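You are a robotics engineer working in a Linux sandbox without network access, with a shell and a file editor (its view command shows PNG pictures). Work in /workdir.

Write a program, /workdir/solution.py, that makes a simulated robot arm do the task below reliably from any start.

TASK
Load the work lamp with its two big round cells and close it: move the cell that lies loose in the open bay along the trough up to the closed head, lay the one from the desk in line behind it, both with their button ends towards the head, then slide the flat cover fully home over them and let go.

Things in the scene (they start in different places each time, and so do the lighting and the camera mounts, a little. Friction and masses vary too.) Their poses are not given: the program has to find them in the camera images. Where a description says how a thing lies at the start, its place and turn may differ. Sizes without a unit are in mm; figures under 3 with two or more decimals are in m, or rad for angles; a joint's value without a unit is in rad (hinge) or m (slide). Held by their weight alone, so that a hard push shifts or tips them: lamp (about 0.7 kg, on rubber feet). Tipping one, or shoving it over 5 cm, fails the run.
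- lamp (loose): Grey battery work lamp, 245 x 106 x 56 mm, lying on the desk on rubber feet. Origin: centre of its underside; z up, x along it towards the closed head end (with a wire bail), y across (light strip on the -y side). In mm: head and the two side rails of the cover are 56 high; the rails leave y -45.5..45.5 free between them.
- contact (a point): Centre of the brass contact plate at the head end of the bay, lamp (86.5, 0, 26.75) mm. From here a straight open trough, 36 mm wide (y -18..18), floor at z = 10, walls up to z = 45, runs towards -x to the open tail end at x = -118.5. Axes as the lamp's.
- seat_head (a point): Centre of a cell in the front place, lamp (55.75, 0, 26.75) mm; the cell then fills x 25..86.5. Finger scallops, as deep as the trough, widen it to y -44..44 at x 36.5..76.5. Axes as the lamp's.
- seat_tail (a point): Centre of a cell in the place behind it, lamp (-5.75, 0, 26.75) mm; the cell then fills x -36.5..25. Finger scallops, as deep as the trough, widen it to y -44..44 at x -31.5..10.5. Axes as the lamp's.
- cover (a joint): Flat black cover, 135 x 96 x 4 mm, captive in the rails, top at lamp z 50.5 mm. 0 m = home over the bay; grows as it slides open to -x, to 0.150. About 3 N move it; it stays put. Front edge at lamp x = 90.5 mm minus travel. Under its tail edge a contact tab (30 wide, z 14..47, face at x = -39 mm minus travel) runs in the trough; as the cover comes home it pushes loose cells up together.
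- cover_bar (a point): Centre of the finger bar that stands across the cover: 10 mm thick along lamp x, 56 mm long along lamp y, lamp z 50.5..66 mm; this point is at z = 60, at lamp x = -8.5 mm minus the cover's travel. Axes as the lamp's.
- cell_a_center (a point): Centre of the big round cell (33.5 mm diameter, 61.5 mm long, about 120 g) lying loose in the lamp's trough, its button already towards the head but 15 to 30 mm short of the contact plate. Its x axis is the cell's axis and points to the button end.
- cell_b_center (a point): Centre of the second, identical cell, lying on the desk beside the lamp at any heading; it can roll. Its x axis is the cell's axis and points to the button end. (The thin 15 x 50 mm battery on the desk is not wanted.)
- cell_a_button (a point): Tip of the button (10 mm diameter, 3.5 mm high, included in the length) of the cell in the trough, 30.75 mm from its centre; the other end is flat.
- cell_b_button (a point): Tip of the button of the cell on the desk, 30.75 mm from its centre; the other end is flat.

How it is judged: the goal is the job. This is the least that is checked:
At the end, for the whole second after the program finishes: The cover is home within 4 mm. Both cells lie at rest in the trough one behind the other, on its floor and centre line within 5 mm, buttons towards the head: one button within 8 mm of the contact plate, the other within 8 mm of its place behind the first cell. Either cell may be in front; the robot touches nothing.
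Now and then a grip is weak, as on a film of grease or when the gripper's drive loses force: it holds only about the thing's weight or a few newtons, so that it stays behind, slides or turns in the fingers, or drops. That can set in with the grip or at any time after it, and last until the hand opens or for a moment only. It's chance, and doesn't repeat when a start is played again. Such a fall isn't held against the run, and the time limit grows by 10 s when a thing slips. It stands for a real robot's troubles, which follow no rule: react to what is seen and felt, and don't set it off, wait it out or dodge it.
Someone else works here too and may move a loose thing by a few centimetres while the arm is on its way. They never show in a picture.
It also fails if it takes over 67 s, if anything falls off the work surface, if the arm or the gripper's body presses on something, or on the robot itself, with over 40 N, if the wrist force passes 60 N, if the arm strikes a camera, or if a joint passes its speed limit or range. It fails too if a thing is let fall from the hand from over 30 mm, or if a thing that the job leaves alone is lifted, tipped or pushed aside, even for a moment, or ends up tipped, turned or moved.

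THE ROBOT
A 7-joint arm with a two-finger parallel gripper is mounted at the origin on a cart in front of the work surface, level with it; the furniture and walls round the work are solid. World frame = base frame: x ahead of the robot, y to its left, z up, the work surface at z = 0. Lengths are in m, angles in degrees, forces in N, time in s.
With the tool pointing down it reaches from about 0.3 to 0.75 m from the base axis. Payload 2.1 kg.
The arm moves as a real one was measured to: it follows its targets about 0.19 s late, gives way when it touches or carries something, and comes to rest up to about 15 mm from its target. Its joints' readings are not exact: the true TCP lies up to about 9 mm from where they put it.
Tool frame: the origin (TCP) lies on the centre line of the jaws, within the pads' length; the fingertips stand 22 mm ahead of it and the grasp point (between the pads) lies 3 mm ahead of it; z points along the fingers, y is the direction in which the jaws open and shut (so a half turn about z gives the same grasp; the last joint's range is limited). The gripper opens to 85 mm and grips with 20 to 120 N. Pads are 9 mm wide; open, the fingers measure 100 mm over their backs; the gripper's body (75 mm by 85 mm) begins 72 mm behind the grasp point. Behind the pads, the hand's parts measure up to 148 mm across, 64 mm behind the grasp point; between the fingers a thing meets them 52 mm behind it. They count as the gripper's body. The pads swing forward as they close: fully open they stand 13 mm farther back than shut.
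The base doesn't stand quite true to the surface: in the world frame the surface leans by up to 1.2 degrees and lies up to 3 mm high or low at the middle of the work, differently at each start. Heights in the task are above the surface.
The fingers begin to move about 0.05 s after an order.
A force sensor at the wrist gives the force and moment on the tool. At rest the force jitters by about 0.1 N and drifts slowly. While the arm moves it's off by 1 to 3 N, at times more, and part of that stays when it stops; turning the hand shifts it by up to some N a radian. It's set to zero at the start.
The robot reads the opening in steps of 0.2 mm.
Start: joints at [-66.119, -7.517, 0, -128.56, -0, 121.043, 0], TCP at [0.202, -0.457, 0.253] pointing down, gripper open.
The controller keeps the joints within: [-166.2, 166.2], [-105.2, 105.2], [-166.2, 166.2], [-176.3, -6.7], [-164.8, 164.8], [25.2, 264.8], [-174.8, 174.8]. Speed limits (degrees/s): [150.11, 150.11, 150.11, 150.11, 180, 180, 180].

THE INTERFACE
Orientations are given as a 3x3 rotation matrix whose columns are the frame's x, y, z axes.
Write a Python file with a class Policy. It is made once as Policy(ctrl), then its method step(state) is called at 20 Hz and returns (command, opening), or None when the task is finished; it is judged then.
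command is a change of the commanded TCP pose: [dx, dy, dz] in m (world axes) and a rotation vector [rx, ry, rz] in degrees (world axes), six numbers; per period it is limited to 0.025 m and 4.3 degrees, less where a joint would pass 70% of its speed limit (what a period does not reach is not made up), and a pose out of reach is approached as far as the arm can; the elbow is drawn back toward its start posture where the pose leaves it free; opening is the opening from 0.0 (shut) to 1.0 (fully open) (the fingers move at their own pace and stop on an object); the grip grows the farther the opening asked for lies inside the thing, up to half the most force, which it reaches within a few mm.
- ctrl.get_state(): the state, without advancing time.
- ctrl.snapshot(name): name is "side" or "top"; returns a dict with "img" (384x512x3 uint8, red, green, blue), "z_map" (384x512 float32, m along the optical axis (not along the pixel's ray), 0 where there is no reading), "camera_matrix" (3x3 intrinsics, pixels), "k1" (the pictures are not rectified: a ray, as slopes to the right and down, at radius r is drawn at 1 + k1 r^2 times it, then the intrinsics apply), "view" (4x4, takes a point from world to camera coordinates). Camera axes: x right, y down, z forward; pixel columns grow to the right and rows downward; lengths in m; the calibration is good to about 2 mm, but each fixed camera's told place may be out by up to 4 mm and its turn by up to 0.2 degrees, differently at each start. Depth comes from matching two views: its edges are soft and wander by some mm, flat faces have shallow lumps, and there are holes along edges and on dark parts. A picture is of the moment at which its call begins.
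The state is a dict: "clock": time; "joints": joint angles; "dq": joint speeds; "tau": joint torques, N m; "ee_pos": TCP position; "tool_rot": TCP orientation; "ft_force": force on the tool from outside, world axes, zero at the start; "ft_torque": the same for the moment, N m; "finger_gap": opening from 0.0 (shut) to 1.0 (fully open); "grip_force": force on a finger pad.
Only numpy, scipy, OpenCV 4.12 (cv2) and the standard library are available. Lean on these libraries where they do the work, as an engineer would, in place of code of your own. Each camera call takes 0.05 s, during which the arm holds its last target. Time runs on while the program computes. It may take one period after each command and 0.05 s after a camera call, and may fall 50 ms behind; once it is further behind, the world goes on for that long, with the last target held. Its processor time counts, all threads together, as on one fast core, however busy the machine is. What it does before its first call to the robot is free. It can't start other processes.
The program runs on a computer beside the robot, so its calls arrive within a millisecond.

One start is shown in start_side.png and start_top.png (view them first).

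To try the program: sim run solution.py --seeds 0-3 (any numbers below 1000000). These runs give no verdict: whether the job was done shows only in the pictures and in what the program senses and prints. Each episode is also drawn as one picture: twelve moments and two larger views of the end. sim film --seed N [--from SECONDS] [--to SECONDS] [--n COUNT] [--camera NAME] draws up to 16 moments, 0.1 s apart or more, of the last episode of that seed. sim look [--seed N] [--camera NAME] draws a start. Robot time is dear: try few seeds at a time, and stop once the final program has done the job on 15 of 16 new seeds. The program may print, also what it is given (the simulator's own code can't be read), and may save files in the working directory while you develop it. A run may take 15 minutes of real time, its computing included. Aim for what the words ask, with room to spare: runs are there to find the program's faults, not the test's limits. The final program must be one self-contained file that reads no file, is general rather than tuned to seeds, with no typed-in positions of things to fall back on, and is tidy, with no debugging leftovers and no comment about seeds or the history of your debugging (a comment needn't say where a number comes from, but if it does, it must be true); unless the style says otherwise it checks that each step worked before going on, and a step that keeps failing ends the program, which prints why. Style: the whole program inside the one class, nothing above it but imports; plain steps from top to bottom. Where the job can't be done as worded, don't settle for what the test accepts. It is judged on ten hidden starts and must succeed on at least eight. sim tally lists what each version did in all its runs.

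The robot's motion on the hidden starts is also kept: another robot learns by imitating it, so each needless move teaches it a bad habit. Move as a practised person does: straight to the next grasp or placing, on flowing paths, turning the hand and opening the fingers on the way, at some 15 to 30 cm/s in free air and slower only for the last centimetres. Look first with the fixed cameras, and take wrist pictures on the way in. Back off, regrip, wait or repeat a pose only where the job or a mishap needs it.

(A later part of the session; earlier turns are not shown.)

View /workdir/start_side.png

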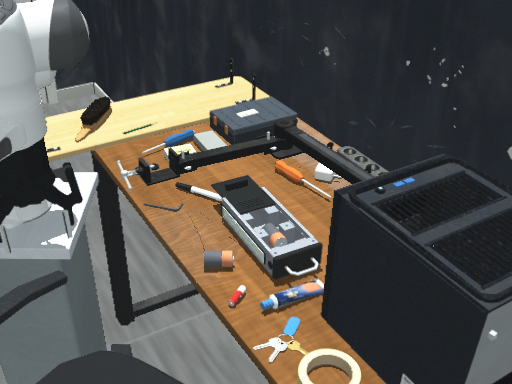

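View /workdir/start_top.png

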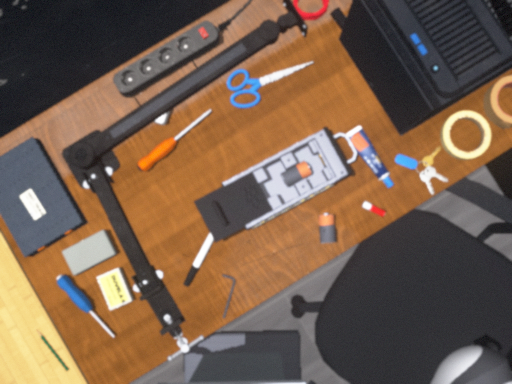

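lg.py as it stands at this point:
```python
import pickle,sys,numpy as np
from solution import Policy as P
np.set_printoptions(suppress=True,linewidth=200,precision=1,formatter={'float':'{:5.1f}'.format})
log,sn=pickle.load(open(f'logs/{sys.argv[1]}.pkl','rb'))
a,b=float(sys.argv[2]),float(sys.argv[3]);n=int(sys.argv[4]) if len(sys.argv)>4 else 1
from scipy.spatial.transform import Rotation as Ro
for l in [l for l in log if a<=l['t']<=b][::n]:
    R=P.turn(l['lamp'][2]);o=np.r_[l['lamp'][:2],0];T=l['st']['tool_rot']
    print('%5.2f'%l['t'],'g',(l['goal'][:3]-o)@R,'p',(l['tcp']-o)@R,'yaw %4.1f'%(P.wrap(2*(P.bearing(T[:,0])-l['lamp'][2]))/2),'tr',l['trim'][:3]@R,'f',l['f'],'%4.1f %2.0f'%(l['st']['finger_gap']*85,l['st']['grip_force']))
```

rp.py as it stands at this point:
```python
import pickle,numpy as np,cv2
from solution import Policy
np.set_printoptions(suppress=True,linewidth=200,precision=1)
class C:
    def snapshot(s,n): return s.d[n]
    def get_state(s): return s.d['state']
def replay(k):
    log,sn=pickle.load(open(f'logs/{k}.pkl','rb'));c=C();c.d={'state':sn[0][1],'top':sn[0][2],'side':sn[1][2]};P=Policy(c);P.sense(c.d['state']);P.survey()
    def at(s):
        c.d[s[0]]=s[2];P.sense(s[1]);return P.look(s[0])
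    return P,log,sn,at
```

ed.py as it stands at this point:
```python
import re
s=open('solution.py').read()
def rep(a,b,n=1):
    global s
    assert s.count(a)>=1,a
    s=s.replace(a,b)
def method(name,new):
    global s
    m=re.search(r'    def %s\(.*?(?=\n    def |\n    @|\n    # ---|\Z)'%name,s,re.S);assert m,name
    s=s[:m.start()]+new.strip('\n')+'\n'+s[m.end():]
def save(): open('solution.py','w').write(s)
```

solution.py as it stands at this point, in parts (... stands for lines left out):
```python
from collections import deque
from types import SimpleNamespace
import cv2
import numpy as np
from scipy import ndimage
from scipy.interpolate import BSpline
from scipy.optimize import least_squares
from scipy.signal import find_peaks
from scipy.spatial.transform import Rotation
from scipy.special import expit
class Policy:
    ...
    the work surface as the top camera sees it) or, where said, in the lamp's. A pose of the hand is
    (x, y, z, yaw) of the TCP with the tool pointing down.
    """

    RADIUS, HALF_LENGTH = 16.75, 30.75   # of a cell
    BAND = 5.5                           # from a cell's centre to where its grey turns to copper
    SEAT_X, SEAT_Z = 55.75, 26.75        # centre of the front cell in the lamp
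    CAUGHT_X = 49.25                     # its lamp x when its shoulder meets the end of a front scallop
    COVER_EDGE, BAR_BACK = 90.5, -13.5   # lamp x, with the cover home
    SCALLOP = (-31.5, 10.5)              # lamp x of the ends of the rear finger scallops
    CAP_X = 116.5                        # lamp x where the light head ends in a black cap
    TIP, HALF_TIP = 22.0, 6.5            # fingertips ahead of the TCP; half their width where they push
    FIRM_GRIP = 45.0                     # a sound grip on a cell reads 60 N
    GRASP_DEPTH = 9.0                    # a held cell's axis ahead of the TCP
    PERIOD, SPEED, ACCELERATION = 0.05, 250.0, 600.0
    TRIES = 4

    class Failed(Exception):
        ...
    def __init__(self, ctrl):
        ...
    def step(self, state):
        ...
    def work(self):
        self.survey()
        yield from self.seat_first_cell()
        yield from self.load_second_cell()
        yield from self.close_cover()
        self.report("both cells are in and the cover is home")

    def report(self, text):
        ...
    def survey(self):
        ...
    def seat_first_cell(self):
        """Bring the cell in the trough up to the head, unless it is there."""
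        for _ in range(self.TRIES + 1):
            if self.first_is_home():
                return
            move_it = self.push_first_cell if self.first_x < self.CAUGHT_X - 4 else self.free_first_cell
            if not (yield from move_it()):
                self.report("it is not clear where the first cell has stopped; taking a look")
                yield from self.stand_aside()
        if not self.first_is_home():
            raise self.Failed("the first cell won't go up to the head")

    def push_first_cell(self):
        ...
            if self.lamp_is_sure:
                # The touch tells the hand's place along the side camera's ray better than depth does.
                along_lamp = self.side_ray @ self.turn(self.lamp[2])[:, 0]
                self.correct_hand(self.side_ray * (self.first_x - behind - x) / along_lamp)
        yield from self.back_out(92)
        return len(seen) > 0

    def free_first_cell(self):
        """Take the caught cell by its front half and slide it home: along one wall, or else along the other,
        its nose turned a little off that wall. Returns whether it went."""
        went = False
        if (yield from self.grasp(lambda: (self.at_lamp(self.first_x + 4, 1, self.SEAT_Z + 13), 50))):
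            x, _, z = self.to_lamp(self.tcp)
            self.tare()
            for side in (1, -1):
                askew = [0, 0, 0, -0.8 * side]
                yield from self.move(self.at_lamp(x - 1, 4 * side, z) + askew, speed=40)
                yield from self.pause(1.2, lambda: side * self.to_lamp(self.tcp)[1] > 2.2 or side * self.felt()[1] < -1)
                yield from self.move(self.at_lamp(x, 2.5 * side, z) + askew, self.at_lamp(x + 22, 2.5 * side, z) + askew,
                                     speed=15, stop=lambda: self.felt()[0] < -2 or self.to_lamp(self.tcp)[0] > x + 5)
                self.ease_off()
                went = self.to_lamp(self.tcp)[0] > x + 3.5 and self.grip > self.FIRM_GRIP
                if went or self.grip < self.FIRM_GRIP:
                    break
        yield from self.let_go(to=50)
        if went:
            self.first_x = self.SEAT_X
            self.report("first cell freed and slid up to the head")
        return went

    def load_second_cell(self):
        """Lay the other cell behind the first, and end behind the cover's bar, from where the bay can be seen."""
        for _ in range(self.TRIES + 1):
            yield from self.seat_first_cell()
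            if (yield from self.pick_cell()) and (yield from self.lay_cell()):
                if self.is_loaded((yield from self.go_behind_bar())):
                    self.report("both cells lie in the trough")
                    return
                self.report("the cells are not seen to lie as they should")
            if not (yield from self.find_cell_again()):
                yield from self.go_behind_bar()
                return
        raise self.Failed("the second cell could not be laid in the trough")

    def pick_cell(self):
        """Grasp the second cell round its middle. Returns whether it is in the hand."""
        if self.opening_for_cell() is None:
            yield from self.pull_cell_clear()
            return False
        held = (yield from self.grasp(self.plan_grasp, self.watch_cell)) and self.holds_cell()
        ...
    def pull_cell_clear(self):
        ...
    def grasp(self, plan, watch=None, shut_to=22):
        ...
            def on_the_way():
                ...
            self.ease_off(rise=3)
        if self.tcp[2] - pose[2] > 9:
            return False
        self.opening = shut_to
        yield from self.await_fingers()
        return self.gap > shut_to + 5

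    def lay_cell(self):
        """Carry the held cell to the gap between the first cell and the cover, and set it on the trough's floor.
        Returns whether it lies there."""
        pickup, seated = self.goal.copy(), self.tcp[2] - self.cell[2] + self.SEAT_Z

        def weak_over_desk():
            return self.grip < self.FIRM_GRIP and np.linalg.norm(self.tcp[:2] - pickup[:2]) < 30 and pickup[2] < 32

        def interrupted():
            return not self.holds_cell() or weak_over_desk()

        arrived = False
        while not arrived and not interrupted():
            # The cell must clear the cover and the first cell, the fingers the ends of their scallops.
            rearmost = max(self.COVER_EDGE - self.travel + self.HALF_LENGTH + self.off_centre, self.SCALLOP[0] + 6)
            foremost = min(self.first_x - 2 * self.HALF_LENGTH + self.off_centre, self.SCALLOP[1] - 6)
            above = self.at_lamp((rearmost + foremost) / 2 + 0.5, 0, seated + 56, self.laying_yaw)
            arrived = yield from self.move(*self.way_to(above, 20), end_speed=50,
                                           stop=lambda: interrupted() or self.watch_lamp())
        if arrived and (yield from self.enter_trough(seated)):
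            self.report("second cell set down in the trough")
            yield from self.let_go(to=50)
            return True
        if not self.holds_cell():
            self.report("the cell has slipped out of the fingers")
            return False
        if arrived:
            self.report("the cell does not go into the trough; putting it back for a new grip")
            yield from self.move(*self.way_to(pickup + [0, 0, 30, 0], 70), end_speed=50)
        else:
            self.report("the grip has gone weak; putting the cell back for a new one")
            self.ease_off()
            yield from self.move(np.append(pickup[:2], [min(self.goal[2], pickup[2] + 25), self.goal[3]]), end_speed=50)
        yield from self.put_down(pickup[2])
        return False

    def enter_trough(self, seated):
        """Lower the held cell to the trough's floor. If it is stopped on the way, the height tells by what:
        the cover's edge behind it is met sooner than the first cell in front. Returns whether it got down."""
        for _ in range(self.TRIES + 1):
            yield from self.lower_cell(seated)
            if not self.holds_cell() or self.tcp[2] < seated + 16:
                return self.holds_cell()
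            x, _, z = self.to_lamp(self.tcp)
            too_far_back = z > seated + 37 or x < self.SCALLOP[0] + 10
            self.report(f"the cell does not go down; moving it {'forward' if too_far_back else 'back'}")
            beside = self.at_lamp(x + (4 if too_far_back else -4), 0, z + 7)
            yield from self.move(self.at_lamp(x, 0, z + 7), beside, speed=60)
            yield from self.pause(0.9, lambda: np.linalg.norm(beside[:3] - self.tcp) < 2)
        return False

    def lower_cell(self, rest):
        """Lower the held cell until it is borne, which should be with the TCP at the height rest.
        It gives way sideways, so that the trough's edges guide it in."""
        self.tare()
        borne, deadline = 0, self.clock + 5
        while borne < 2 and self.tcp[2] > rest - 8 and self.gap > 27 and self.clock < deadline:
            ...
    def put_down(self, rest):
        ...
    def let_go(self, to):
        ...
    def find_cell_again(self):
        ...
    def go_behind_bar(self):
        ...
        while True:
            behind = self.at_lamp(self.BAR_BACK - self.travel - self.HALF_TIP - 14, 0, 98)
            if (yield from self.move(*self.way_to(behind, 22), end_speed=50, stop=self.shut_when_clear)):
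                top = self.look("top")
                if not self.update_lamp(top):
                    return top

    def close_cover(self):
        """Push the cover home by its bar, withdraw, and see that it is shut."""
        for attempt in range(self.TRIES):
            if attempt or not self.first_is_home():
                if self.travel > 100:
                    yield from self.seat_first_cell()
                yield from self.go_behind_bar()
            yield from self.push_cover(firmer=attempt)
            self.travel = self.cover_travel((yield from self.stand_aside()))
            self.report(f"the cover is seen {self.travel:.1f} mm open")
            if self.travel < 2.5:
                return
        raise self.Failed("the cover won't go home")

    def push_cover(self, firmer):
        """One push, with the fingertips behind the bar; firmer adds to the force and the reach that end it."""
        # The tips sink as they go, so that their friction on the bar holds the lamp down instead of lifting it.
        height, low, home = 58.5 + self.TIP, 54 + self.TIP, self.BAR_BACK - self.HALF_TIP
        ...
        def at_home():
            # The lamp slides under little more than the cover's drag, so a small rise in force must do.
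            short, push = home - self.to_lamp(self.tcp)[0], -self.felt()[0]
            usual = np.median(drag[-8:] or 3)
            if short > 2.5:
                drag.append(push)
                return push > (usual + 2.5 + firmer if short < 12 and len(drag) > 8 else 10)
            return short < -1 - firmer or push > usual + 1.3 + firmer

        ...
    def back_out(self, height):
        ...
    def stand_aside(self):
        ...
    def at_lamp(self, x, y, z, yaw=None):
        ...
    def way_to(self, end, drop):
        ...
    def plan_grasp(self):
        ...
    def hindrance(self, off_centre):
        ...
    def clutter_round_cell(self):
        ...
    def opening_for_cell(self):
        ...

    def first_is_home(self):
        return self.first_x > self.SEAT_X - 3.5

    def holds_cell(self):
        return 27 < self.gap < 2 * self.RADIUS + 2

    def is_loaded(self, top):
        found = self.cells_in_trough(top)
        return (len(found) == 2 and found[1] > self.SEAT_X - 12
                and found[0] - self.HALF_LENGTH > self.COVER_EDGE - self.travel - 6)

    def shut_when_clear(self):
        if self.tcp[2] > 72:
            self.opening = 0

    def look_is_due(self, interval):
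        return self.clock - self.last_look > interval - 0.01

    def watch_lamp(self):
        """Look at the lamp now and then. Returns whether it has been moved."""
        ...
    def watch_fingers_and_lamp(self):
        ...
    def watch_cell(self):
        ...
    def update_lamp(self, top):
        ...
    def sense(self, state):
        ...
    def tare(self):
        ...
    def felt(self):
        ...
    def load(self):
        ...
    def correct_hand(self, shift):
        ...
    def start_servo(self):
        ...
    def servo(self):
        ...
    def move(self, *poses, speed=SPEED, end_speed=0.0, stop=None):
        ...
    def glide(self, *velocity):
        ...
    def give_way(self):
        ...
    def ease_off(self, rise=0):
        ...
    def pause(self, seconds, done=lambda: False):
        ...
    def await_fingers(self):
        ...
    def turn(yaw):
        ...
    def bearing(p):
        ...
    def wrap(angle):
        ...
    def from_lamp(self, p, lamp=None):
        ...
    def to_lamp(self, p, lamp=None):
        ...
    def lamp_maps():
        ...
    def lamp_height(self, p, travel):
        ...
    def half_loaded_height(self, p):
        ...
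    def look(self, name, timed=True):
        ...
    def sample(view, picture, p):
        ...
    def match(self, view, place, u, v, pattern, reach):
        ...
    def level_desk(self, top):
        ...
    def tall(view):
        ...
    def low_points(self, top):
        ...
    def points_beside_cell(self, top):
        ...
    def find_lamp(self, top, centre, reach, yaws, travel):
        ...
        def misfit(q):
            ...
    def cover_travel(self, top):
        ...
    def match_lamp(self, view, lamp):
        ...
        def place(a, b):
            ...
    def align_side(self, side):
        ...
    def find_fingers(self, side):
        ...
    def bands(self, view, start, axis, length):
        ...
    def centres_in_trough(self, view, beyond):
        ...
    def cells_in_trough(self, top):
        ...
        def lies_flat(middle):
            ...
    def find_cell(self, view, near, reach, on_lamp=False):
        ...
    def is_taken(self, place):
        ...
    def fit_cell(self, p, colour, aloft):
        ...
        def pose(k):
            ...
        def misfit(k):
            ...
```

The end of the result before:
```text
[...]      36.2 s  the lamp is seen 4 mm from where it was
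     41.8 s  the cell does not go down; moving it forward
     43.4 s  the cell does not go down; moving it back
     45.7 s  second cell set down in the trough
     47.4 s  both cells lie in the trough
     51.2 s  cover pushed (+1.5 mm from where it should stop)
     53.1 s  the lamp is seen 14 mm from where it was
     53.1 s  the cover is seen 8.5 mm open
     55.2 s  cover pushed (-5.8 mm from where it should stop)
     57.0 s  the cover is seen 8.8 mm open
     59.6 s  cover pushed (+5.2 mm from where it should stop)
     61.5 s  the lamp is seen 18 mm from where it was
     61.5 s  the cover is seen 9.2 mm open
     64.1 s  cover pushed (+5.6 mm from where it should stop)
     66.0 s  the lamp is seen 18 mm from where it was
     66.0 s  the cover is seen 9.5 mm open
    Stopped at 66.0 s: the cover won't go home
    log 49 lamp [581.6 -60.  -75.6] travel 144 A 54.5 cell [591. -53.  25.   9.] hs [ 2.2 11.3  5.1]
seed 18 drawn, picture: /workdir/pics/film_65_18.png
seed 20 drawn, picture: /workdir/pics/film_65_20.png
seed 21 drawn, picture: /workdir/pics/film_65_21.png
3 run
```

```bash
cd /workdir && python lg.py 48 7.9 9.0 1;python lg.py 48 12.0 13 2; python lg.py 49 16.5 20 3; python lg.py 49 40.5 46 3; python lg.py 49 49.5 51.5 2; python - <<'E'
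from rp import *
P,log,sn,at=replay(49)
print([(s[0],round(s[1]['clock'],1)) for s in sn])
ims=[s[2]['img'][100:300,150:370] for s in sn if s[0]=='top' and s[1]['clock']>11.5][:1]+[s[2]['img'][100:300,150:370] for s in sn if s[0]=='top' and s[1]['clock']>30][:1]
cv2.imwrite('t.png',cv2.resize(np.hstack(ims)[...,::-1],None,fx=3,fy=3,interpolation=cv2.INTER_CUBIC))
E
```

View /workdir/pics/film_65_21.png

View /workdir/t.png

```text
 7.94 g [-37.4 -149.6  25.8] p [-38.6 -150.4  23.4] yaw -40.8 tr [  0.3   3.9   2.2] f [  0.6   0.5  -0.0] 48.7  0
 7.99 g [-37.4 -149.6  25.8] p [-38.1 -149.5  23.9] yaw -40.8 tr [  0.3   3.6   2.1] f [  0.5   0.5  -0.2] 41.3  0
 8.04 g [-37.4 -149.6  25.8] p [-37.7 -148.6  24.4] yaw -40.8 tr [  0.2   3.2   2.0] f [  0.6   0.7   0.0] 33.7  0
 8.09 g [-37.4 -149.6  25.8] p [-37.2 -147.6  25.1] yaw -40.8 tr [  0.1   2.6   1.9] f [  0.3   0.7  -0.2] 30.0 61
 8.14 g [-37.4 -149.6  25.8] p [-37.0 -147.1  25.4] yaw -40.8 tr [ -0.0   2.1   1.8] f [  0.2   0.8  -0.6] 30.0 61
 8.19 g [-37.4 -149.6  25.8] p [-37.0 -147.1  25.4] yaw -40.8 tr [ -0.1   1.7   1.9] f [  0.0   0.3  -1.0] 30.0 61
 8.29 g [-37.4 -149.6  31.7] p [-37.2 -147.1  25.3] yaw -40.8 tr [ -0.0   1.4   2.1] f [  0.1   0.4  -1.2] 30.0 60
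 8.34 g [-37.3 -148.5  25.2] p [-37.2 -147.1  25.2] yaw -40.8 tr [  0.0   1.0   2.2] f [  0.3   0.4  -1.0] 31.7 25
 8.39 g [-37.4 -149.6  25.2] p [-37.2 -147.0  25.2] yaw -40.8 tr [  0.0   0.6   2.3] f [  0.3   0.6  -1.2] 31.7 25
 8.44 g [-37.4 -149.6  24.4] p [-37.2 -147.0  25.3] yaw -40.7 tr [  0.0   0.3   2.7] f [  0.1   0.4   0.1] 31.7 25
 8.49 g [-37.4 -149.6  23.6] p [-37.2 -147.0  25.2] yaw -40.7 tr [ -0.0  -0.1   3.2] f [  0.2   0.3  -0.2] 31.7 24
 8.54 g [-37.4 -149.6  22.8] p [-37.2 -147.1  25.2] yaw -40.7 tr [ -0.1  -0.5   3.6] f [ -0.1   0.0   0.1] 31.7 23
 8.59 g [-37.4 -149.6  22.0] p [-37.2 -147.2  25.1] yaw -40.7 tr [ -0.2  -1.0   3.8] f [ -0.0   0.1   0.0] 31.7 23
 8.64 g [-37.4 -149.6  21.2] p [-37.2 -147.3  24.9] yaw -40.7 tr [ -0.3  -1.3   3.7] f [ -0.1   0.0   0.1] 31.7 23
 8.69 g [-37.4 -149.6  20.4] p [-37.3 -147.5  24.7] yaw -40.7 tr [ -0.3  -1.6   3.5] f [ -0.3  -0.2   2.7] 31.7 23
 8.74 g [-37.4 -149.6  19.6] p [-37.3 -147.5  24.7] yaw -40.7 tr [ -0.3  -1.9   3.1] f [ -0.0  -0.3   2.8] 31.7 23
 8.79 g [-37.4 -149.6  18.8] p [-37.3 -147.5  24.7] yaw -40.7 tr [ -0.3  -2.2   2.5] f [ -0.2  -0.1   2.6] 31.7 23
 8.84 g [-37.4 -149.6  18.0] p [-37.3 -147.5  24.6] yaw -40.7 tr [ -0.2  -2.5   1.9] f [ -0.2  -0.3   2.9] 31.7 23
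 8.89 g [-37.3 -147.4  24.6] p [-37.3 -147.4  24.6] yaw -40.7 tr [ -0.3  -2.8   1.2] f [ -0.3  -0.4   3.2] 31.7 23
 8.94 g [-37.3 -147.4  24.6] p [-37.2 -147.3  24.5] yaw -40.7 tr [ -0.3  -3.1   0.5] f [ -0.1  -0.5   3.8] 31.7 23
 8.99 g [-37.3 -147.4  24.6] p [-37.2 -147.3  23.9] yaw -40.7 tr [ -0.3  -3.4  -0.2] f [  0.5   0.2   1.3] 36.9  0
12.04 g [-38.3 -147.8  25.8] p [-37.9 -146.8  25.7] yaw -41.6 tr [  2.9   1.7   1.7] f [  0.2   0.0  -0.6] 33.7  0
12.14 g [-38.3 -147.8  25.8] p [-37.4 -145.7  26.6] yaw -41.6 tr [  2.5   0.9   1.2] f [  0.3   0.3  -1.6] 29.7 61
12.29 g [-38.3 -147.8  31.7] p [-37.5 -145.9  26.2] yaw -41.6 tr [  2.3   0.4   1.1] f [  0.2  -0.1  -0.6] 29.7 61
12.39 g [-38.1 -147.3  26.1] p [-37.5 -145.9  26.1] yaw -41.6 tr [  2.0  -0.1   1.1] f [ -0.0  -0.2  -2.2] 31.0 37
12.49 g [-38.3 -147.8  25.3] p [-37.3 -145.6  26.7] yaw -41.6 tr [  1.8  -0.7   2.0] f [ -0.1   0.1   0.2] 31.0 37
12.59 g [-38.3 -147.8  23.7] p [-37.4 -145.9  26.4] yaw -41.6 tr [  1.4  -1.4   3.9] f [  0.0   0.2  -0.6] 31.0 36
12.69 g [-38.3 -147.8  22.1] p [-37.5 -146.0  25.9] yaw -41.6 tr [  1.2  -2.0   4.2] f [ -0.4  -0.1   1.5] 31.0 35
12.79 g [-38.3 -147.8  20.5] p [-37.5 -146.0  25.9] yaw -41.6 tr [  0.9  -2.6   3.2] f [ -0.4  -0.3   1.2] 31.0 35
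12.89 g [-38.3 -147.8  18.9] p [-37.4 -145.9  25.9] yaw -41.6 tr [  0.7  -3.1   1.9] f [ -0.2  -0.5   2.8] 31.0 35
12.99 g [-37.4 -145.8  25.9] p [-37.3 -145.7  25.8] yaw -41.6 tr [  0.4  -3.6   0.3] f [ -0.3  -1.0   4.8] 31.0 35
16.52 g [-17.2   1.0 112.4] p [-13.1   0.1 107.7] yaw 59.2 tr [  0.9  -2.0   3.5] f [  0.2  -0.1  -2.2] 30.5 58
16.68 g [-18.5   0.7 111.6] p [-14.7   0.0 108.5] yaw 46.1 tr [  0.5  -1.7   4.5] f [ -0.1  -0.2  -1.5] 30.5 58
16.82 g [-19.7   0.4 109.3] p [-15.4  -0.6 109.0] yaw 35.3 tr [ -0.1  -1.4   5.2] f [ -0.1  -0.9  -1.6] 30.5 58
17.02 g [-21.1   0.1 102.4] p [-17.0  -1.5 108.4] yaw 20.5 tr [ -0.6  -1.0   5.4] f [  0.2  -0.5  -1.4] 30.5 58
17.18 g [-21.5   0.0  94.2] p [-18.5  -2.9 107.0] yaw 10.6 tr [ -1.1  -0.4   5.2] f [  1.0   0.7  -1.4] 30.5 58
17.32 g [-21.5  -0.0  87.5] p [-20.4  -4.2 102.9] yaw  3.6 tr [ -1.5   0.9   3.8] f [  0.5  -0.9  -0.8] 30.5 58
17.48 g [-21.5  -0.0  80.0] p [-21.2  -4.0  95.1] yaw  0.8 tr [ -1.7   2.7   1.8] f [  0.1  -0.1  -0.6] 30.5 58
17.62 g [-21.5  -0.0  75.5] p [-21.6  -2.9  84.9] yaw -0.4 tr [ -1.7   3.6   1.8] f [  0.2  -0.5  -0.3] 30.5 58
17.77 g [-21.5  -0.0  68.0] p [-22.1  -2.5  76.0] yaw -1.0 tr [ -1.5   4.6   3.1] f [  0.3  -0.7  -0.4] 30.5 58
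17.93 g [-21.5  -0.0  60.5] p [-22.1  -1.8  69.1] yaw -1.3 tr [ -1.4   5.2   4.1] f [  0.3  -0.9  -0.6] 30.5 58
18.07 g [-21.5  -0.0  53.0] p [-22.0  -1.1  62.7] yaw -1.4 tr [ -1.2   5.6   4.6] f [ -0.1   0.1   0.7] 30.5 58
18.23 g [-21.5  -0.0  46.6] p [-21.8   1.4  57.6] yaw -1.6 tr [ -1.1   4.7   4.0] f [ -0.4  -0.3   1.5] 30.5 58
18.38 g [-21.6   1.4  55.8] p [-21.7   1.7  54.3] yaw -1.8 tr [ -1.0   4.1   2.0] f [ -0.5  -0.7   3.6] 30.5 57
18.52 g [-18.5   0.0  61.2] p [-21.6   1.7  54.3] yaw -1.8 tr [ -1.1   3.8   0.5] f [ -0.4  -0.9   2.2] 30.5 57
18.68 g [-17.7   0.0  61.3] p [-21.4   1.7  54.4] yaw -1.6 tr [ -0.8   3.5   3.1] f [ -2.2  -1.4   1.9] 30.5 56
18.82 g [-17.7   0.0  61.3] p [-20.7   1.6  54.6] yaw -1.1 tr [  0.6   2.8   6.1] f [ -1.9  -0.9   0.4] 30.5 57
18.98 g [-17.7   0.0  61.3] p [-19.8   1.5  55.4] yaw -0.6 tr [  1.8   2.0   8.4] f [ -2.3  -1.8   0.3] 30.5 57
19.12 g [-17.7   0.0  61.3] p [-18.6   1.3  57.0] yaw -0.3 tr [  2.3   1.5   9.9] f [ -1.5  -1.4   0.2] 30.5 57
19.27 g [-17.7   0.0  61.3] p [-15.6   1.1  59.5] yaw  0.2 tr [  1.2   1.0  10.3] f [ -0.2  -0.1  -0.6] 30.5 58
19.43 g [-17.7   0.0  61.3] p [-14.6   0.7  60.7] yaw  0.4 tr [ -0.3   0.7  10.4] f [  0.1  -0.3  -0.5] 30.5 59
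19.57 g [-17.7   0.0  56.3] p [-15.6   1.1  60.9] yaw  0.5 tr [ -0.9   0.2  10.6] f [  0.2   0.1  -0.1] 30.5 59
19.73 g [-17.7   0.0  49.1] p [-16.8   1.3  60.8] yaw  0.6 tr [ -1.3  -0.2  10.1] f [  0.4  -0.1   0.3] 30.5 58
19.88 g [-17.7   0.1  44.2] p [-17.3   0.6  58.7] yaw  0.6 tr [ -1.5  -0.4   7.4] f [  0.8   1.9   2.8] 30.5 58
40.52 g [-21.4   0.1 105.2] p [-19.0  -1.8 112.9] yaw 17.9 tr [ -3.5  -0.2   5.4] f [ -0.4  -0.1  -2.0] 30.0 59
40.67 g [-21.7   0.0  97.5] p [-21.6  -3.2 110.9] yaw  7.9 tr [ -3.3   0.6   5.0] f [  0.2  -0.7  -0.8] 30.0 59
40.83 g [-21.7   0.0  90.0] p [-23.7  -3.8 105.9] yaw  2.4 tr [ -2.7   2.0   3.1] f [ -0.1  -0.7   0.2] 30.0 59
40.98 g [-21.7   0.0  84.0] p [-23.6  -3.0  97.4] yaw  0.3 tr [ -2.0   3.2   1.5] f [  0.0  -0.2  -0.1] 30.0 59
41.12 g [-21.7   0.0  78.0] p [-23.3  -2.1  86.8] yaw -0.7 tr [ -1.5   3.8   1.9] f [ -0.4  -0.0  -0.2] 30.0 59
41.27 g [-21.7   0.0  70.5] p [-23.0  -1.7  78.7] yaw -1.1 tr [ -1.0   4.5   3.3] f [ -0.0  -0.1   0.1] 30.0 59
41.42 g [-21.7   0.0  63.0] p [-22.1  -1.3  71.9] yaw -1.2 tr [ -0.9   4.9   4.2] f [  0.0   0.2  -0.3] 30.0 59
41.58 g [-21.7   0.0  55.5] p [-21.4   0.4  66.1] yaw -1.2 tr [ -1.1   4.7   4.4] f [  0.3   0.9   0.5] 30.0 59
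41.73 g [-21.5   2.1  63.2] p [-21.5   2.1  61.8] yaw -1.3 tr [ -1.1   3.5   3.1] f [ -0.9  -1.0   5.7] 30.0 58
41.88 g [-19.3   0.1  68.0] p [-21.5   2.2  61.5] yaw -1.4 tr [ -1.2   3.0   0.4] f [ -0.5  -0.9   3.3] 30.0 58
42.02 g [-17.5   0.0  68.4] p [-21.2   2.3  61.9] yaw -1.4 tr [ -1.3   2.7   1.8] f [ -1.7  -2.4   2.3] 30.0 58
42.17 g [-17.5   0.0  68.4] p [-20.8   2.1  62.0] yaw -1.4 tr [ -0.1   1.9   4.9] f [ -2.4  -2.1   2.2] 30.0 58
42.33 g [-17.5   0.0  68.4] p [-20.1   1.8  62.8] yaw -1.2 tr [  1.4   1.0   7.1] f [ -1.7  -1.0   0.9] 30.0 58
42.48 g [-17.5   0.0  68.4] p [-17.8   1.5  64.4] yaw -0.7 tr [  1.5   0.4   8.5] f [ -0.5  -0.6   0.1] 30.0 59
42.62 g [-17.5   0.0  68.4] p [-15.2   1.1  65.8] yaw -0.3 tr [  0.3  -0.1   9.3] f [  0.4  -0.1  -0.2] 30.0 59
42.77 g [-17.5   0.0  68.4] p [-15.0   0.8  66.5] yaw -0.1 tr [ -0.7  -0.4  10.1] f [  0.2  -0.0  -0.1] 30.0 59
42.92 g [-17.5   0.0  65.9] p [-16.9   0.8  67.0] yaw -0.0 tr [ -0.7  -0.7  10.6] f [ -0.4  -0.1   0.2] 30.0 59
43.08 g [-17.5   0.0  58.4] p [-18.4   0.8  67.3] yaw  0.1 tr [ -0.2  -1.0  10.8] f [ -0.1  -0.4  -0.5] 30.0 59
43.23 g [-17.5   0.0  51.9] p [-18.7   0.5  66.4] yaw  0.1 tr [  0.2  -1.2   8.9] f [ -0.4   0.1   1.0] 30.0 59
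43.38 g [-18.8   1.0  65.2] p [-18.8   1.0  64.3] yaw  0.1 tr [  0.7  -1.5   5.0] f [ -0.4   0.6   4.8] 30.0 59
43.52 g [-21.2   0.1  70.6] p [-18.8   1.3  64.1] yaw  0.1 tr [  1.2  -2.1   0.7] f [ -0.5  -0.2   2.2] 30.0 58
43.67 g [-22.8   0.0  70.9] p [-18.9   1.3  64.5] yaw  0.1 tr [  0.9  -2.4   2.2] f [  0.3   0.1   1.2] 30.0 58
43.83 g [-22.8   0.0  70.9] p [-19.8   1.2  65.4] yaw  0.2 tr [ -0.1  -3.0   4.9] f [  0.3  -0.3   0.3] 30.0 59
43.98 g [-22.8   0.0  70.9] p [-22.0   1.0  66.4] yaw  0.3 tr [ -0.5  -3.2   6.6] f [ -0.2  -0.1   0.3] 30.0 59
44.12 g [-22.8   0.0  70.9] p [-24.0   0.4  67.8] yaw  0.5 tr [  0.1  -3.3   7.7] f [ -0.2  -0.4  -0.2] 30.0 59
44.27 g [-22.8   0.0  70.9] p [-24.2  -0.0  69.4] yaw  0.6 tr [  0.6  -3.2   8.1] f [ -0.0  -0.4  -0.1] 30.0 59
44.42 g [-22.8   0.0  63.4] p [-24.0  -0.1  70.4] yaw  0.6 tr [  1.1  -3.2   8.2] f [  0.0   0.0   0.3] 30.0 59
44.58 g [-22.8   0.0  55.9] p [-24.0  -1.1  69.5] yaw  0.5 tr [  1.6  -2.7   7.2] f [  0.0  -0.1   0.4] 30.0 59
44.73 g [-24.0  -0.4  67.6] p [-24.0  -1.2  67.3] yaw  0.3 tr [  2.2  -2.5   4.0] f [ -0.2   2.8   3.5] 30.0 59
44.88 g [-24.0   0.2  60.1] p [-24.3  -0.3  67.1] yaw  0.2 tr [  2.7  -2.5  -0.1] f [  0.1   1.6   1.5] 30.0 59
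45.02 g [-24.3   0.2  66.5] p [-24.3  -0.3  66.1] yaw  0.1 tr [  2.8  -2.5  -1.0] f [  0.1   2.3   3.7] 30.0 59
45.17 g [-24.3   2.4  60.5] p [-24.7   1.4  63.2] yaw -0.0 tr [  3.0  -2.5  -3.1] f [  1.0   4.2   1.4] 30.0 59
45.33 g [-24.3   4.0  53.5] p [-24.8   1.7  62.7] yaw -0.0 tr [  3.4  -2.5  -3.5] f [  0.4   3.1   2.7] 30.0 59
45.48 g [-24.3   5.3  48.9] p [-25.0   3.3  57.4] yaw -0.0 tr [  3.7  -2.5  -3.6] f [ -0.1   3.0   1.2] 30.0 59
45.62 g [-24.7   3.4  53.3] p [-24.7   4.0  49.8] yaw  0.1 tr [  3.9  -2.3  -2.5] f [ -1.9  -2.5   9.9] 30.0 63
45.77 g [-24.7   4.1  49.6] p [-24.7   4.2  49.7] yaw  0.3 tr [  4.0  -1.8  -3.3] f [  1.9   3.3   2.0] 36.1  1
45.92 g [-24.7   4.1  58.6] p [-23.9   3.4  48.4] yaw  0.1 tr [  3.4  -1.6  -2.3] f [  0.0   0.2   1.3] 49.9  0
49.52 g [-66.5   0.0  78.0] p [-78.4  -0.6  78.5] yaw  0.3 tr [  7.3   1.0   4.0] f [ -1.7  -2.1  -0.3]  0.0  1
49.62 g [-60.5   0.0  77.8] p [-72.5  -0.7  78.5] yaw  0.2 tr [  6.9   1.0   3.9] f [ -2.0  -1.8   0.2]  0.0  1
49.73 g [-54.5   0.0  77.6] p [-66.9  -0.7  78.5] yaw  0.2 tr [  6.6   1.0   3.7] f [ -2.2  -1.9   0.3]  0.0  1
49.83 g [-48.5   0.0  77.5] p [-61.3  -0.7  78.5] yaw  0.2 tr [  6.4   1.0   3.5] f [ -1.5  -1.8  -0.1]  0.0  1
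49.92 g [-42.5   0.0  77.3] p [-55.7  -0.7  78.5] yaw  0.1 tr [  6.3   1.0   3.3] f [ -2.1  -2.1   0.2]  0.0  1
50.02 g [-36.5   0.0  77.1] p [-49.9  -0.7  78.5] yaw  0.1 tr [  6.2   1.0   3.0] f [ -1.9  -2.0   0.0]  0.0  1
50.12 g [-32.4   0.0  77.0] p [-44.0  -0.7  78.5] yaw  0.1 tr [  6.1   1.0   2.7] f [ -1.9  -1.9   0.6]  0.0  1
50.23 g [-30.9  -0.0  77.0] p [-38.0  -0.7  78.5] yaw  0.0 tr [  6.1   1.0   2.3] f [ -1.7  -1.9   1.1] -0.0  1
50.33 g [-28.7  -0.0  76.9] p [-32.9  -0.8  78.5] yaw  0.0 tr [  6.0   1.0   1.9] f [ -2.0  -2.0   1.0] -0.0  1
50.42 g [-26.5  -0.0  76.8] p [-29.7  -0.7  78.5] yaw -0.0 tr [  5.8   1.0   1.5] f [ -2.1  -2.1   1.6] -0.0  2
50.52 g [-24.3  -0.0  76.7] p [-28.4  -0.8  78.5] yaw -0.0 tr [  5.9   1.0   1.0] f [ -3.2  -2.5   2.3] -0.0  2
50.62 g [-22.1  -0.0  76.6] p [-28.3  -0.7  78.5] yaw  0.0 tr [  6.6   1.0   0.6] f [ -3.6  -2.7   2.9] -0.0  2
50.73 g [-19.9  -0.0  76.5] p [-28.1  -0.8  78.5] yaw  0.1 tr [  7.8   1.0   0.1] f [ -4.5  -2.8   3.2] -0.0  3
50.83 g [-17.7  -0.0  76.5] p [-27.9  -0.8  78.5] yaw  0.1 tr [  9.4   1.0  -0.4] f [ -5.8  -2.8   3.6] -0.0  4
50.92 g [-15.5  -0.0  76.4] p [-27.1  -0.6  78.5] yaw  0.1 tr [ 11.5   1.0  -0.9] f [ -5.7  -2.6   3.4] -0.0  4
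51.02 g [-13.3  -0.0  76.3] p [-24.4  -0.0  78.5] yaw  0.1 tr [ 13.1   1.0  -1.4] f [ -5.6  -2.3   3.5] -0.0  4
51.12 g [-11.1  -0.0  76.2] p [-20.6   0.6  78.5] yaw  0.1 tr [ 14.1   1.0  -2.0] f [ -5.8  -1.8   3.5] -0.0  4
51.23 g [-22.3   1.0  80.8] p [-16.4   1.3  78.5] yaw  0.1 tr [ 14.6   0.2  -2.5] f [ -5.8  -2.0   4.6] -0.0  4
51.33 g [-26.7   1.0  90.2] p [-13.9   1.5  78.5] yaw -0.0 tr [ 14.9  -0.4  -3.1] f [ -3.7  -0.6   2.5] -0.0  3
51.42 g [-27.5   1.0 100.0] p [-14.0   1.6  78.8] yaw  0.0 tr [ 13.9  -0.7  -2.5] f [ -1.5  -0.6  -1.1] -0.0  1
[('top', 0.0), ('side', 0.4), ('top', 0.4), ('top', 0.8), ('top', 1.2), ('top', 1.6), ('top', 2.0), ('top', 2.4), ('side', 2.7), ('top', 2.8), ('side', 3.0), ('side', 5.2), ('side', 5.6), ('side', 5.9), ('side', 6.2), ('side', 6.5), ('top', 7.9), ('top', 8.3), ('top', 8.7), ('top', 9.1), ('top', 9.5), ('top', 9.9), ('top', 10.3), ('top', 10.7), ('top', 12.4), ('top', 12.4), ('top', 12.6), ('top', 15.3), ('top', 15.7), ('top', 16.1), ('top', 16.5), ('top', 16.9), ('top', 36.2), ('top', 36.3), ('top', 36.4), ('top', 38.7), ('top', 39.1), ('top', 39.5), ('top', 39.9), ('top', 40.3), ('top', 47.4), ('top', 53.1), ('top', 54.2), ('top', 57.0)]
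```

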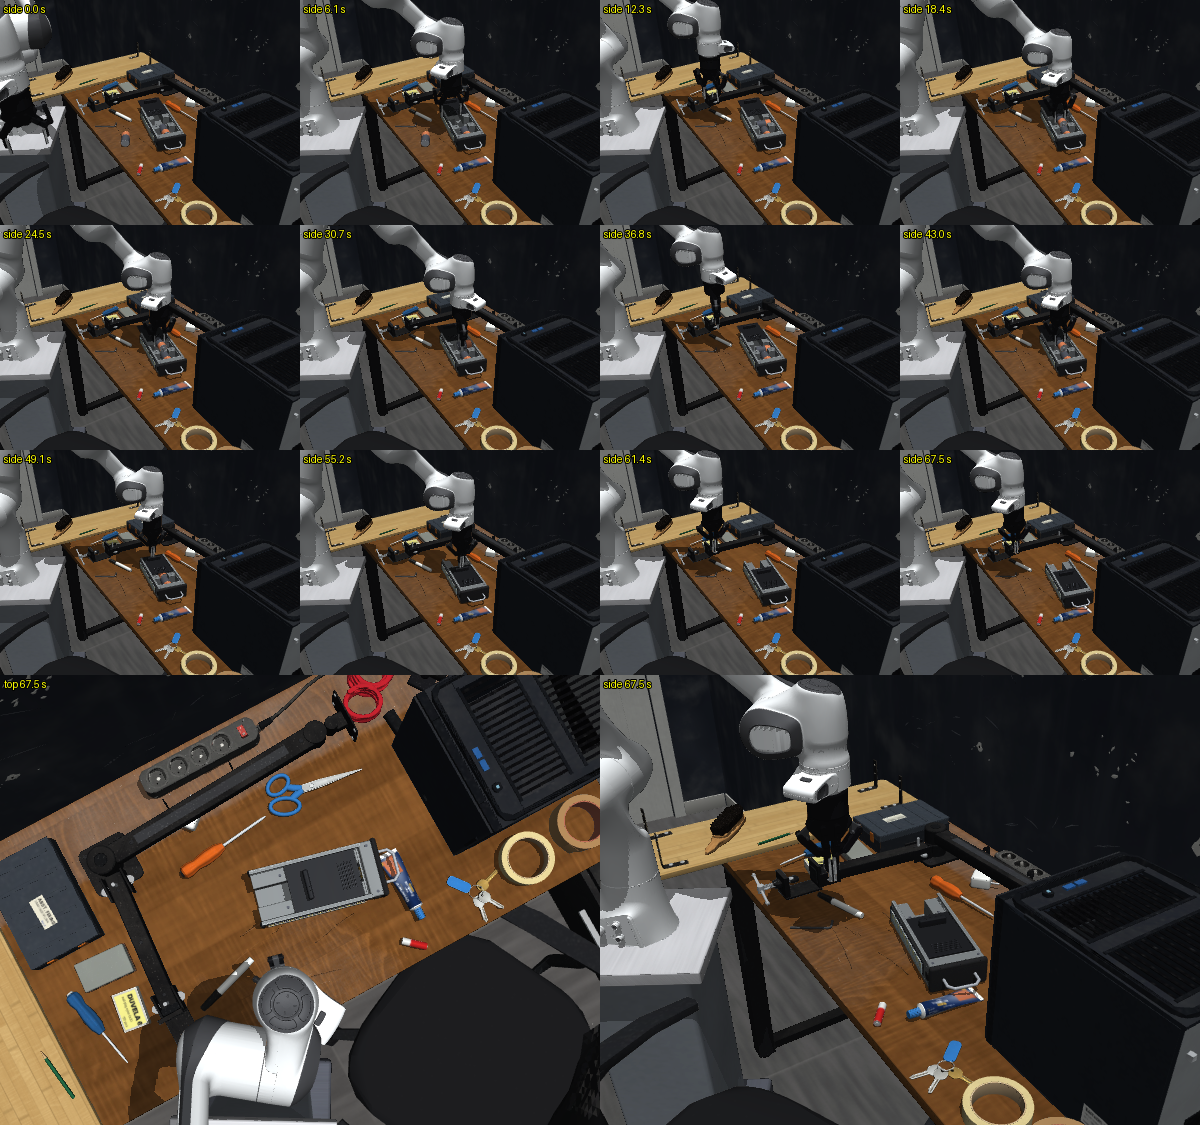

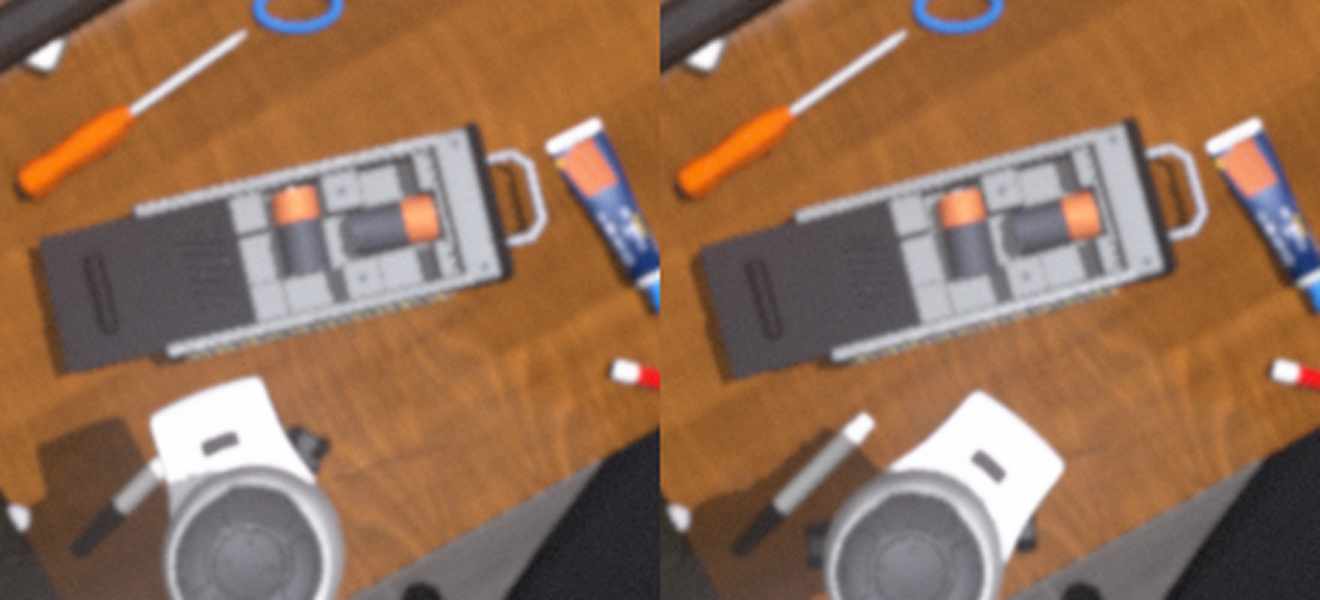

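```bash
cd /workdir && python - <<'E'
from ed import *
rep("""    CAUGHT_X = 49.25                     # its lamp x when its shoulder meets the end of a front scallop
""","""    CAUGHT_X = 49.25                     # its lamp x when its shoulder meets the end of a front scallop
    REAR_SEAT_X, REAR_CAUGHT_X = -5.75, -16.75   # the same for the cell behind it
""")
rep("""    SCALLOP = (-31.5, 10.5)              # lamp x of the ends of the rear finger scallops
""","""    SCALLOP_BACK = -31.5                 # lamp x where the rear scallops begin
""")
rep("self.SCALLOP[0] + 10","self.SCALLOP_BACK + 9")
rep("""        yield from self.load_second_cell()
        yield from self.close_cover()
""","""        yield from self.load_second_cell()
        yield from self.line_up_cells()
        yield from self.close_cover()
""")
method("free_first_cell",'''
    def free_first_cell(self):
        """Slide the caught cell home. Returns whether it went."""
        went = yield from self.slide_cell(self.first_x, self.SEAT_X - self.first_x)
        if went:
            self.first_x = self.SEAT_X
            self.report("first cell freed and slid up to the head")
        return went

    def slide_cell(self, centre, distance):
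        """Take a cell in the trough by its front half and slide it past the end of the scallops: along one wall,
        or else along the other, its nose turned a little off that wall. Returns whether it went."""
        went = False
        if (yield from self.grasp(lambda: (self.at_lamp(centre + 4, 1, self.SEAT_Z + 13), 50))):
            start, _, z = self.to_lamp(self.tcp)

            def pose(along, across):
                return self.at_lamp(start + along, across * side, z) - [0, 0, 0, 0.8 * side]

            def at_wall():
                return side * self.to_lamp(self.tcp)[1] > 2.2 or side * self.felt()[1] < -1

            def left_to_go():
                return start + distance - self.to_lamp(self.tcp)[0]

            self.tare()
            for side in (1, -1):
                yield from self.move(pose(-1, 4), speed=40)
                yield from self.pause(1.2, at_wall)
                yield from self.move(pose(0, 2.5), pose(distance + 15, 2.5), speed=15,
                                     stop=lambda: self.felt()[0] < -2 or left_to_go() < 1.5)
                self.ease_off()
                went = left_to_go() < 3 and self.grip > self.FIRM_GRIP
                if went or self.grip < self.FIRM_GRIP:
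                    break
        yield from self.let_go(to=50)
        return went
''')
method("lay_cell",'''
    def lay_cell(self):
        """Carry the held cell to its place behind the first, and set it on the trough's floor.
        Returns whether it lies there."""
        pickup = self.goal.copy()
        for _ in range(self.TRIES + 1):
            seated = self.tcp[2] - self.cell[2] + self.SEAT_Z
            arrived = yield from self.carry_cell(pickup, seated + 56)
            if arrived or not self.holds_cell():
                break
            self.report("the grip has gone weak; setting the cell down for a new one")
            yield from self.regrip(pickup)
        else:
            raise self.Failed("the fingers can't keep a firm grip")
        if arrived and (yield from self.enter_trough(seated)):
            self.report("second cell set down in the trough")
            yield from self.let_go(to=50)
            return True
        if self.holds_cell():
            self.report("the cell does not go into the trough; putting it back")
            yield from self.move(*self.way_to(pickup + [0, 0, 30, 0], 70), end_speed=50)
            yield from self.put_down(pickup[2])
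        else:
            self.report("the cell has slipped out of the fingers")
        return False

    def carry_cell(self, pickup, height):
        """Bring the held cell over its place. Returns False if it is lost on the way, or if the grip
        weakens while it is still over the spot where it lay."""
        def mishap():
            near_pickup = np.linalg.norm(self.tcp[:2] - pickup[:2]) < 30 and self.cell[2] <= self.RADIUS
            return not self.holds_cell() or (self.grip < self.FIRM_GRIP and near_pickup)

        while not mishap():
            # Its shoulder must come down beyond the scallops, where it can't catch, but short of the first cell.
            x = (self.REAR_CAUGHT_X + self.first_x - 2 * self.HALF_LENGTH) / 2 + 0.5
            above = self.at_lamp(max(x + self.off_centre, self.SCALLOP_BACK + 8), 0, height, self.laying_yaw)
            if (yield from self.move(*self.way_to(above, 20), end_speed=50, stop=lambda: mishap() or self.watch_lamp())):
                return True
        return False

    def regrip(self, pickup):
        """Set the held cell down where it lay, open the fingers and grip it again."""
        self.ease_off()
        yield from self.move(np.append(pickup[:2], [min(self.goal[2], pickup[2] + 25), self.goal[3]]), end_speed=50)
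        yield from self.lower_cell(pickup[2])
        yield from self.let_go(to=46)
        yield from self.move(np.append(pickup[:3], self.goal[3]), speed=40)
        yield from self.pause(0.2)
        self.opening = 22
        yield from self.await_fingers()
''')
rep('''    def close_cover(self):''','''    def line_up_cells(self):
        """See to it that the cover can't jam a cell against the end of a scallop."""
        for _ in range(self.TRIES):
            if self.first_is_home() and self.second_x > self.REAR_CAUGHT_X + 1:
                return
            yield from self.seat_first_cell()
            if self.second_x <= self.REAR_CAUGHT_X + 1:
                self.report("the second cell lies too far back; sliding it up")
                yield from self.slide_cell(self.second_x, self.REAR_SEAT_X - 3 - self.second_x)
            if not self.is_loaded((yield from self.go_behind_bar())):
                break
        raise self.Failed("the cells can't be lined up in the trough")

    def close_cover(self):''')
method("close_cover",'''
    def close_cover(self):
        """Push the cover home by its bar, withdraw, and see that it is shut."""
        for attempt in range(self.TRIES - 1):
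            if attempt:
                yield from self.go_behind_bar()
            yield from self.push_cover(firmer=attempt)
            self.travel = self.cover_travel((yield from self.stand_aside()))
            if self.travel < 2.5:
                return
            self.report(f"the cover is still {self.travel:.1f} mm open")
        raise self.Failed("the cover won't go home")
''')
rep("""            usual = np.median(drag[-8:] or 3)
            if short > 2.5:
                drag.append(push)
                return push > (usual + 2.5 + firmer if short < 12 and len(drag) > 8 else 10)
            return short < -1 - firmer or push > usual + 1.3 + firmer
""","""            if short > 14:
                drag.append(push)
                return push > 8
            usual = np.median(drag[-12:]) if len(drag) > 20 else 3.5
            return short < -1 - firmer or push > usual + firmer + (2.3 if short > 2.5 else 1.3)
""")
method("is_loaded",'''
    def is_loaded(self, top):
        """Whether a top view shows both cells lying in the trough; if so, their places are noted."""
        found = self.cells_in_trough(top)
        if len(found) != 2 or found[1] < self.SEAT_X - 12:
            return False
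        self.second_x, self.first_x = found
        return True
''')
rep('self.report("both cells are in and the cover is home")','self.report(f"done: both cells are in, and the cover is seen {abs(self.travel):.1f} mm from home")')
rep('self.report("both cells lie in the trough")','self.report(f"both cells lie in the trough, at x = {self.first_x:.0f} and {self.second_x:.0f}")')
save()
E
sed -n '/def load_second_cell/,/def pick_cell/p;/def push_cover/,/def back_out/p' solution.py
run(){ cat solution.py devtail.py > dev$1.py; sed "s/COND/$3/" exp.py >> dev$1.py; sim run dev$1.py --seeds $2 | grep -v fingers; }
run C 21 "y>-42 and z>60"
```

```text
    def load_second_cell(self):
        """Lay the other cell behind the first, and end behind the cover's bar, from where the bay can be seen."""
        for _ in range(self.TRIES + 1):
            yield from self.seat_first_cell()
            if (yield from self.pick_cell()) and (yield from self.lay_cell()):
                if self.is_loaded((yield from self.go_behind_bar())):
                    self.report(f"both cells lie in the trough, at x = {self.first_x:.0f} and {self.second_x:.0f}")
                    return
                self.report("the cells are not seen to lie as they should")
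            if not (yield from self.find_cell_again()):
                yield from self.go_behind_bar()
                return
        raise self.Failed("the second cell could not be laid in the trough")

    def pick_cell(self):
    def push_cover(self, firmer):
        """One push, with the fingertips behind the bar; firmer adds to the force and the reach that end it."""
        # The tips sink as they go, so that their friction on the bar holds the lamp down instead of lifting it.
        height, low, home = 58.5 + self.TIP, 54 + self.TIP, self.BAR_BACK - self.HALF_TIP
        start, drag = home - self.travel, []

        def at_home():
            # The lamp slides under little more than the cover's drag, so a small rise in force must do.
            short, push = home - self.to_lamp(self.tcp)[0], -self.felt()[0]
            if short > 14:
                drag.append(push)
                return push > 8
            usual = np.median(drag[-12:]) if len(drag) > 20 else 3.5
            return short < -1 - firmer or push > usual + firmer + (2.3 if short > 2.5 else 1.3)

        self.tare()
        if not (yield from self.move(self.at_lamp(start - 14, 0, height), self.at_lamp(start + 2, 0, height),
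                                     speed=55, end_speed=40, stop=lambda: self.felt()[2] > 4)):
            if self.tcp[2] < 50.5 + self.TIP + 10:   # the tips have met the cover's top
                self.correct_hand([0, 0, 50.5 + self.TIP - self.tcp[2]])
                yield from self.move(self.at_lamp(start - 6, 0, height), self.at_lamp(start + 2, 0, height),
                                     speed=40, end_speed=40)
            else:
                yield from self.back_out(100)
                return
        self.steer_sideways = False
        if self.travel > 20:
            yield from self.move(self.at_lamp(home - 12, 0, low + 1), speed=60, end_speed=22, stop=at_home)
        yield from self.move(self.at_lamp(home + 14, 0, low), speed=22, stop=at_home)
        self.steer_sideways = True
        self.ease_off()
        short = home - self.to_lamp(self.tcp)[0]
        self.report(f"cover pushed ({-short:+.1f} mm from where it should stop)")
        self.travel = np.clip(short, 0, self.travel)
        yield from self.back_out(100)

    def back_out(self, height):
seed 21: ran (14.49 s, 0.29 s of it while the program computed)
  peaks (forces smoothed over 0.04 s; joint_speed as a share of its limit): {'wrist_N': 3.84, 'joint_speed': 0.42}
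  printed:
      5.1 s  first cell pushed up to the head
    DROP 10.7 [ -4. -42. 110.]
    Stopped at 13.2 s: the second cell is not to be found lying anywhere
    log 50 lamp [581.6 -60.  -75.6] travel 144 A 55.0 cell [ 444. -126.   17.   88.] hs [ 2.2 11.2  5.4]
seed 21 drawn, picture: /workdir/pics/film_66_21.png
1 run
```

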